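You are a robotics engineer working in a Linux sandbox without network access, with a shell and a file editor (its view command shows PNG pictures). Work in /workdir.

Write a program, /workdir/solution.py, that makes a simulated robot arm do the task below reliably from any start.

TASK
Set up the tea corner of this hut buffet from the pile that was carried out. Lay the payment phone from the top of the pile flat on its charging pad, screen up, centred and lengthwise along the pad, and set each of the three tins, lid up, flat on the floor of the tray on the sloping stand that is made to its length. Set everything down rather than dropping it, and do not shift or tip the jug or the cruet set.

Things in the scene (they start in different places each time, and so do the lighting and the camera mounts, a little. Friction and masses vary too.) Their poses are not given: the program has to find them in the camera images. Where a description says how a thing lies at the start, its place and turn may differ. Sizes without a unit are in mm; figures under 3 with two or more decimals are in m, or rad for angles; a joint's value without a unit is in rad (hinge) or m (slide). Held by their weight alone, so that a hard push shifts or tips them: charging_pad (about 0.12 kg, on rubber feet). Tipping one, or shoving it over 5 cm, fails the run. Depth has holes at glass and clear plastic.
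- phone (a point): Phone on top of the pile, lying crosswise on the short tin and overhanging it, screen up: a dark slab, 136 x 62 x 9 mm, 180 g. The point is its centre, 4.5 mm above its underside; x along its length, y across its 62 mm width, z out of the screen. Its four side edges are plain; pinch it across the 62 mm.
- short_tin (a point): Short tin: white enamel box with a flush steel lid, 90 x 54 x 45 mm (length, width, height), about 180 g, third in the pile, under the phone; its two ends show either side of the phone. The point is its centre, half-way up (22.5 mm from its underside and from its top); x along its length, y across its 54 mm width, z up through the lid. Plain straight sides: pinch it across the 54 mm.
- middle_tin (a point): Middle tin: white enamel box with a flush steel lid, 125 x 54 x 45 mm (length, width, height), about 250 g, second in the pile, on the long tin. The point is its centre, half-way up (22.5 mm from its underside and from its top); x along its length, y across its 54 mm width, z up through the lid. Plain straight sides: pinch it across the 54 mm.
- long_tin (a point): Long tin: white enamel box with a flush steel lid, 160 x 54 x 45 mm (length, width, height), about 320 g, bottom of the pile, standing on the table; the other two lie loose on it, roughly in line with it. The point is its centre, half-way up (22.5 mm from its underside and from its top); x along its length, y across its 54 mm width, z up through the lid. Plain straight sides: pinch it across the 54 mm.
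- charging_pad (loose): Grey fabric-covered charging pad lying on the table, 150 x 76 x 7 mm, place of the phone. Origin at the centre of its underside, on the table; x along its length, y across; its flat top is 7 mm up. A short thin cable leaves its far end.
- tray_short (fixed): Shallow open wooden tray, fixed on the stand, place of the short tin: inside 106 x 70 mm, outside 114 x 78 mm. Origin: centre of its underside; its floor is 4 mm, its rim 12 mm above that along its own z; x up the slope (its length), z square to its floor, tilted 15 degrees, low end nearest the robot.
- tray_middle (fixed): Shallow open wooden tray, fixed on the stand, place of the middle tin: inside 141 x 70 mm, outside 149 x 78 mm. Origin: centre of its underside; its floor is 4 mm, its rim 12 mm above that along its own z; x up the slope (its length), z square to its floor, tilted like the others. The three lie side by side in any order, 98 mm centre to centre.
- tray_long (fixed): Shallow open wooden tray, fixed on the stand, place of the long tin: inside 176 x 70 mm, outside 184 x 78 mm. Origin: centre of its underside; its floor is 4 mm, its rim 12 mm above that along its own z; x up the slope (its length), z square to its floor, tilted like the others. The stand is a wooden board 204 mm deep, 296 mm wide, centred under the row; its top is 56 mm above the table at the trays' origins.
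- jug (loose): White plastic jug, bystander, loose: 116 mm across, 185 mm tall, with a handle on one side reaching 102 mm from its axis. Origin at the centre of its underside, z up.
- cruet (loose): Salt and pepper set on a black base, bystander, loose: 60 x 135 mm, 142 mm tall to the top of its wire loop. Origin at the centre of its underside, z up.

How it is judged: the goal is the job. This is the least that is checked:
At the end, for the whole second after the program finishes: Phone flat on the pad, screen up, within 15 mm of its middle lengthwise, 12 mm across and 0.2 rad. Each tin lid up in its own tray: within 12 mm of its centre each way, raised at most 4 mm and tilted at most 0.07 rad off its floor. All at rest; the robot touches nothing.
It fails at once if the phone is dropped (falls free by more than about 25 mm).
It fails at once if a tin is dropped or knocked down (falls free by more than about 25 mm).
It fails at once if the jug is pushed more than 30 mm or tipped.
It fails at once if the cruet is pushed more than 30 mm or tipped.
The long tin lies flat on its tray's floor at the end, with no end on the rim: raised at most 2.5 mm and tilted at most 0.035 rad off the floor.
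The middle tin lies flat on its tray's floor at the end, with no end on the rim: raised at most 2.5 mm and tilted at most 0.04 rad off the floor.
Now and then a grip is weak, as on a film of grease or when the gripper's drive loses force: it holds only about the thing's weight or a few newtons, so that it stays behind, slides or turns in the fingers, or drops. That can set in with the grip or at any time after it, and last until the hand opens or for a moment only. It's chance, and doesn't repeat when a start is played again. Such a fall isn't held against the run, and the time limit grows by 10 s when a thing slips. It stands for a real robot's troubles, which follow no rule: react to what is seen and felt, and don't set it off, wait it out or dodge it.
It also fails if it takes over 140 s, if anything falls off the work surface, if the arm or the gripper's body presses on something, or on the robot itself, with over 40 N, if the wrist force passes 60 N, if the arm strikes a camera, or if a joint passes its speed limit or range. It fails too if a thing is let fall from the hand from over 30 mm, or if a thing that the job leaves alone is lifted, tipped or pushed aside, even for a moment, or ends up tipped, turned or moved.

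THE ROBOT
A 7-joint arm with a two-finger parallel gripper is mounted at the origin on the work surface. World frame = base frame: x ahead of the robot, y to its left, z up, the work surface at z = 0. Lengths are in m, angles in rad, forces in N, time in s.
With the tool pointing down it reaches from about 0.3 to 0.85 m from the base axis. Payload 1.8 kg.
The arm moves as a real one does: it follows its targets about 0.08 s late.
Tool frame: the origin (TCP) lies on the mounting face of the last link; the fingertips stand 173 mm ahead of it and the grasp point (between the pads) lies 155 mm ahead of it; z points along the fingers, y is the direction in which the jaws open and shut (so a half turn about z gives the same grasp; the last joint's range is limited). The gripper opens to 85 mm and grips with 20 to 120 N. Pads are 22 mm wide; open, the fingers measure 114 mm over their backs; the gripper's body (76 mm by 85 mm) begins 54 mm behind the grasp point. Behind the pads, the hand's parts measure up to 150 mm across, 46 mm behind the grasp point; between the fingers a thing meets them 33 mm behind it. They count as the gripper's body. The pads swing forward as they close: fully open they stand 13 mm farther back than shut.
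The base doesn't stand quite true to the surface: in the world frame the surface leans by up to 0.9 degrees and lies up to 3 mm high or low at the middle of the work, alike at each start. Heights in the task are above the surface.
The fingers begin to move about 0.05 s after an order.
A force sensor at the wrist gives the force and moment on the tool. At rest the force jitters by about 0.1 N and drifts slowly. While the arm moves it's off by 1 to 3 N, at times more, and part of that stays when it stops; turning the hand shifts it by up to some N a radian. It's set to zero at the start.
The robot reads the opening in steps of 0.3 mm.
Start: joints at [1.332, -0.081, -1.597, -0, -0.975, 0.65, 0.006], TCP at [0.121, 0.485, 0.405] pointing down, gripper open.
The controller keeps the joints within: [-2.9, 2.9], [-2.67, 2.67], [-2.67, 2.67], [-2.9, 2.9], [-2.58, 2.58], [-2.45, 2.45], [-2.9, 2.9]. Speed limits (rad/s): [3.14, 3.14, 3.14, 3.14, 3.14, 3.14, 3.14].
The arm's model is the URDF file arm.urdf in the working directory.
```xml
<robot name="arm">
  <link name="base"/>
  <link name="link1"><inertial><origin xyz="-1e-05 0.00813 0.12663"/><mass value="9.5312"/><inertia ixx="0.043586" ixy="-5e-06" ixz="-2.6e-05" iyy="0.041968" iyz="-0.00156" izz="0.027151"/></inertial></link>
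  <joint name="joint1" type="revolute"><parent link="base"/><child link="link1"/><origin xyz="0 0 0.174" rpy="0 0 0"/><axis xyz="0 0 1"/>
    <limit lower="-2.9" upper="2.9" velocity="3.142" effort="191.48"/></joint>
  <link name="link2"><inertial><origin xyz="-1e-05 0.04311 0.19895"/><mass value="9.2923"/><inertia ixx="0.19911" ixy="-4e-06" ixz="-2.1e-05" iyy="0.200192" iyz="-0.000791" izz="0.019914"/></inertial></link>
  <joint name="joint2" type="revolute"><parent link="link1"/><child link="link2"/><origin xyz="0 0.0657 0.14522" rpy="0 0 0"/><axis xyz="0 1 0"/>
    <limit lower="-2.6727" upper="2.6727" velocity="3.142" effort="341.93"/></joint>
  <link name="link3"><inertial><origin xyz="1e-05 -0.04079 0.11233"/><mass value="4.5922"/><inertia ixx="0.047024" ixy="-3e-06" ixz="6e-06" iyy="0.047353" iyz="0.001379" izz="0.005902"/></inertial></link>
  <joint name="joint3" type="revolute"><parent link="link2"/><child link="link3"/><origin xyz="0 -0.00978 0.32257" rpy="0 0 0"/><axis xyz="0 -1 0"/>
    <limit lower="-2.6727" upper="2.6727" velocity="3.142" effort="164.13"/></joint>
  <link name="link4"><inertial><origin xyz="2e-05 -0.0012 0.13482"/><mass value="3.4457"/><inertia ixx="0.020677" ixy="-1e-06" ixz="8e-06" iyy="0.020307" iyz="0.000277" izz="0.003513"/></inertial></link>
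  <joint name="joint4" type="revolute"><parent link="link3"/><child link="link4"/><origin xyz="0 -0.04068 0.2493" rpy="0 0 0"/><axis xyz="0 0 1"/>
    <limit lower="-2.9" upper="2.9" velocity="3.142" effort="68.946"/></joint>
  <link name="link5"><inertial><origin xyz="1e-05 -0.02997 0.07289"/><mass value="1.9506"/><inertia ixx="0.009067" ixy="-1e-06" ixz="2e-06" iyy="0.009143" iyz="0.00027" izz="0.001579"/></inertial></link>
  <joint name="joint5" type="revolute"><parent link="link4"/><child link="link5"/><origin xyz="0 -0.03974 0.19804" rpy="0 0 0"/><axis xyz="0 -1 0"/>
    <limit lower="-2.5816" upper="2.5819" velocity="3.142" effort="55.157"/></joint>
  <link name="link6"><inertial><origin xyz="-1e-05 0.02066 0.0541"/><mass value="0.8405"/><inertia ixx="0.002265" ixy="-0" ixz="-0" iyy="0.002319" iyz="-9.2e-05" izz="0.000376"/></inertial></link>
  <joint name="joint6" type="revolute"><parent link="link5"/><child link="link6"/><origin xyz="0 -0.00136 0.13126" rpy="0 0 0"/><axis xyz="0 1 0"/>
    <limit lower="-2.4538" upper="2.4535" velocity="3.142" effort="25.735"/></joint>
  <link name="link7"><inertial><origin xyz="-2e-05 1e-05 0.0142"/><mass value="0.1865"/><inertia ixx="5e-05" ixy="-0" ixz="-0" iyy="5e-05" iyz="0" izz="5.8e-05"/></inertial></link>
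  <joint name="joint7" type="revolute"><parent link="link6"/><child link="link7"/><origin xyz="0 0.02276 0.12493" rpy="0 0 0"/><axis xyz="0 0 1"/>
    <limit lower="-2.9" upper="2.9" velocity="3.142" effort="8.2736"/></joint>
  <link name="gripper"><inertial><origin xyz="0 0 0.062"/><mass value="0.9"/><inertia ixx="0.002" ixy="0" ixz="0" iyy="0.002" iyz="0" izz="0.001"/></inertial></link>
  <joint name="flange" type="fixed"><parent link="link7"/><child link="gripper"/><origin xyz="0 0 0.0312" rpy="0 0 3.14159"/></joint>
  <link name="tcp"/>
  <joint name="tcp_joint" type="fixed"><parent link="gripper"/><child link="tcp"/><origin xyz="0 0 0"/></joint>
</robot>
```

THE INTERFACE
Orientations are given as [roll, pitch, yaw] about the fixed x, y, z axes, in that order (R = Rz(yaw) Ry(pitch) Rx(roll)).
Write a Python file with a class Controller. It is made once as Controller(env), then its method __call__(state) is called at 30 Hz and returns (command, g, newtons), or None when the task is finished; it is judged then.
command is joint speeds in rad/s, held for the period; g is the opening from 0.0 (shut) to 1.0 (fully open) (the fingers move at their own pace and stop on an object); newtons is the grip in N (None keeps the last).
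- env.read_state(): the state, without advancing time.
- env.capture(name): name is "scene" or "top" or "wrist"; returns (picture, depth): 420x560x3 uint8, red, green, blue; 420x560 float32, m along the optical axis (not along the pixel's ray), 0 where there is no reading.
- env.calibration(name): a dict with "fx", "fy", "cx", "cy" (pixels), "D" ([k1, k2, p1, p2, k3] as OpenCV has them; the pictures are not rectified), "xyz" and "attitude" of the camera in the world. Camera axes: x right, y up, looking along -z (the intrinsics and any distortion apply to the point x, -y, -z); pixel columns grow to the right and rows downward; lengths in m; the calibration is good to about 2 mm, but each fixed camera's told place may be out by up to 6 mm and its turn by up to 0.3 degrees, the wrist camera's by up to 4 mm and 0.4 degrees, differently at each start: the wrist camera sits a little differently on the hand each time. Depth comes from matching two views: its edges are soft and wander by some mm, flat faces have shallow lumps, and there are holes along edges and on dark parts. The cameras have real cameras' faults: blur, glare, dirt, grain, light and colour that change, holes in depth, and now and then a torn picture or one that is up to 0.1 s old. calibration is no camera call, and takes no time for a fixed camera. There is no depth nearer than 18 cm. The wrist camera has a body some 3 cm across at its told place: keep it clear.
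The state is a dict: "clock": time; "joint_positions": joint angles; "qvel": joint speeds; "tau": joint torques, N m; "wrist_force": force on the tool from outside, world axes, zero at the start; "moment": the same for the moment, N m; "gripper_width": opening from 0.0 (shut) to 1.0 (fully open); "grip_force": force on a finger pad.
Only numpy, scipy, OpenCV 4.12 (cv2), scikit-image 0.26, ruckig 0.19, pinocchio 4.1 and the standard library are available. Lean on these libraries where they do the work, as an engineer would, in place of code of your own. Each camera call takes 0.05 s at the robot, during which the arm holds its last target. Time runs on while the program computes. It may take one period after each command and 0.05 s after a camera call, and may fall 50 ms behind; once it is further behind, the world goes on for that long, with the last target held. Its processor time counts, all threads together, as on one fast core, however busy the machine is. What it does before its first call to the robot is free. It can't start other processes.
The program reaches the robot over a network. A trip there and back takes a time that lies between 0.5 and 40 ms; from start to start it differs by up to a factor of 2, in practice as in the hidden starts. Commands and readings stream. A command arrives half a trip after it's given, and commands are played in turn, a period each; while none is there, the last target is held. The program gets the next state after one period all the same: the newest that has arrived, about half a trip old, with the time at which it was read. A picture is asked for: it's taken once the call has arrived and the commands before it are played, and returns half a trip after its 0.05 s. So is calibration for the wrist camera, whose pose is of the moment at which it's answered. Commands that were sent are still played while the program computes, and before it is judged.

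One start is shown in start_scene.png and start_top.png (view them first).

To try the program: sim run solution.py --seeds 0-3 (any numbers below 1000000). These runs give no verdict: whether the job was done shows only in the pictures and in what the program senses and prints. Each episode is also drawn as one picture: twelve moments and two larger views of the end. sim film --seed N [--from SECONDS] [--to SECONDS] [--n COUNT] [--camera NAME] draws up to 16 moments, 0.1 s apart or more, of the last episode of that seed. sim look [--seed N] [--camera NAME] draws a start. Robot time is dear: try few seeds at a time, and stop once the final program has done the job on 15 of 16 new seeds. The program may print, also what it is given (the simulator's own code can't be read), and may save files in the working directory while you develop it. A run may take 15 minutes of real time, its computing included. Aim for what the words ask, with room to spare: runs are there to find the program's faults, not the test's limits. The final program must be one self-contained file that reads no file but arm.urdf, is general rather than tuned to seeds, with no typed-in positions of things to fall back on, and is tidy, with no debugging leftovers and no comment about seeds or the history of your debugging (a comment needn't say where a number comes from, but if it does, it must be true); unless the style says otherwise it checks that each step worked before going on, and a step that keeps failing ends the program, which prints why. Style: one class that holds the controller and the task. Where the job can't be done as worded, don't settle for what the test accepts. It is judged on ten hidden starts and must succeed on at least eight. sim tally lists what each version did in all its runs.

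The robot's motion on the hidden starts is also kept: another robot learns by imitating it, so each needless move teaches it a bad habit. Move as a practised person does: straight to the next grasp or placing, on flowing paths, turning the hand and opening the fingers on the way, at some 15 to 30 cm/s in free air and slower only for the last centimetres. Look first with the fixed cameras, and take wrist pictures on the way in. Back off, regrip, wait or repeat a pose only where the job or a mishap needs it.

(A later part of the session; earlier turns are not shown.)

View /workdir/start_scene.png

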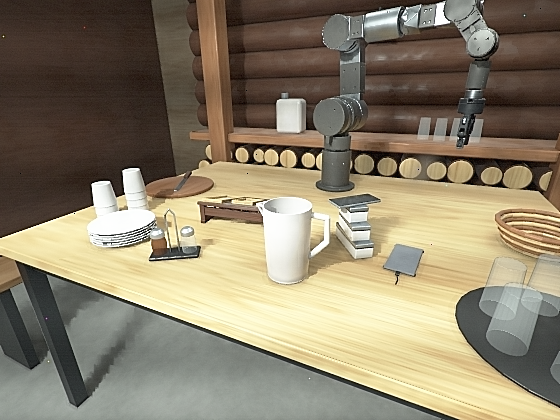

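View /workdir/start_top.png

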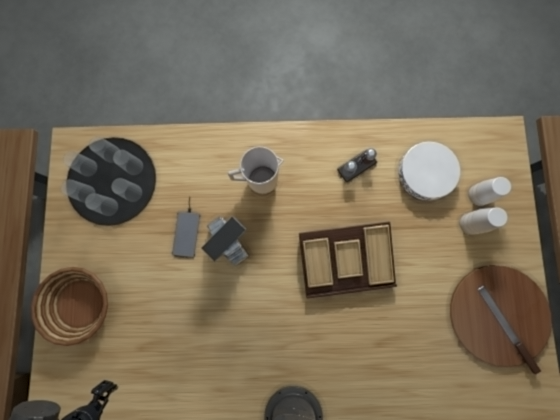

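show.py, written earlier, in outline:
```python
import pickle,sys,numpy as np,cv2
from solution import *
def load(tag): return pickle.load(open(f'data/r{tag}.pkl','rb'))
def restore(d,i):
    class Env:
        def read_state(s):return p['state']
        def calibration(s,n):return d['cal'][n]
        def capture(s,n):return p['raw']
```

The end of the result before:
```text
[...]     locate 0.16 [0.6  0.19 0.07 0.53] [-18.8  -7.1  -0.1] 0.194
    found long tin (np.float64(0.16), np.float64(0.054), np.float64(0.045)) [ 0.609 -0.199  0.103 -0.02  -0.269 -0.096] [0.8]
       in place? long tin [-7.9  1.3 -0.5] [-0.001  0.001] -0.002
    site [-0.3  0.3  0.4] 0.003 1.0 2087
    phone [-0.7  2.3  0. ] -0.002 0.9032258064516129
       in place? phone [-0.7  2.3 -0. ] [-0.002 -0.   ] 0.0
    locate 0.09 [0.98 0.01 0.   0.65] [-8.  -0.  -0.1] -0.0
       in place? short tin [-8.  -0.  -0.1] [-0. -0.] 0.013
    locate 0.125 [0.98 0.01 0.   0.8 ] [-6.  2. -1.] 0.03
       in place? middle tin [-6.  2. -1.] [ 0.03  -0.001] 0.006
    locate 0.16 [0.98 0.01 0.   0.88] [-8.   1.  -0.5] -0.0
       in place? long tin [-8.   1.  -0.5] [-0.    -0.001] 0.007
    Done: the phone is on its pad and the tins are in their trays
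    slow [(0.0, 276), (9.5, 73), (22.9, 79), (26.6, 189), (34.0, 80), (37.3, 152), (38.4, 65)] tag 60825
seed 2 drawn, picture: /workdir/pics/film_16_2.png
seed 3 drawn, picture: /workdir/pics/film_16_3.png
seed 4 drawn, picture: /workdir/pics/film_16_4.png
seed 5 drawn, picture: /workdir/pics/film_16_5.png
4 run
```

```bash
cd /workdir; cat > held.py <<'E'
from show import *
import glob
ims=[]
for f in sorted(glob.glob('data/r*.pkl')):
    d=pickle.load(open(f,'rb'));row=[]
    for i,p in enumerate(d['pics']):
        if p['held']:
            c,v=restore(d,i);im=np.ascontiguousarray((255*(v.colour/255)**.75).astype(np.uint8)[...,::-1])
            for u in c.project(v,c.apply(v.hand@c.held.in_hand,c.corners(c.held.size)[4:])): cv2.circle(im,tuple(np.rint(u).astype(int).tolist()),2,(0,0,255),-1)
            cv2.putText(im,f[6:11]+' %d'%i,(175,60),0,.6,(255,255,0),2)
            row.append(im[40:340,170:450])
    ims.append(np.vstack(row[:4]))
cv2.imwrite('a.png',np.hstack(ims[:6]))
E
python held.py
```

View /workdir/a.png

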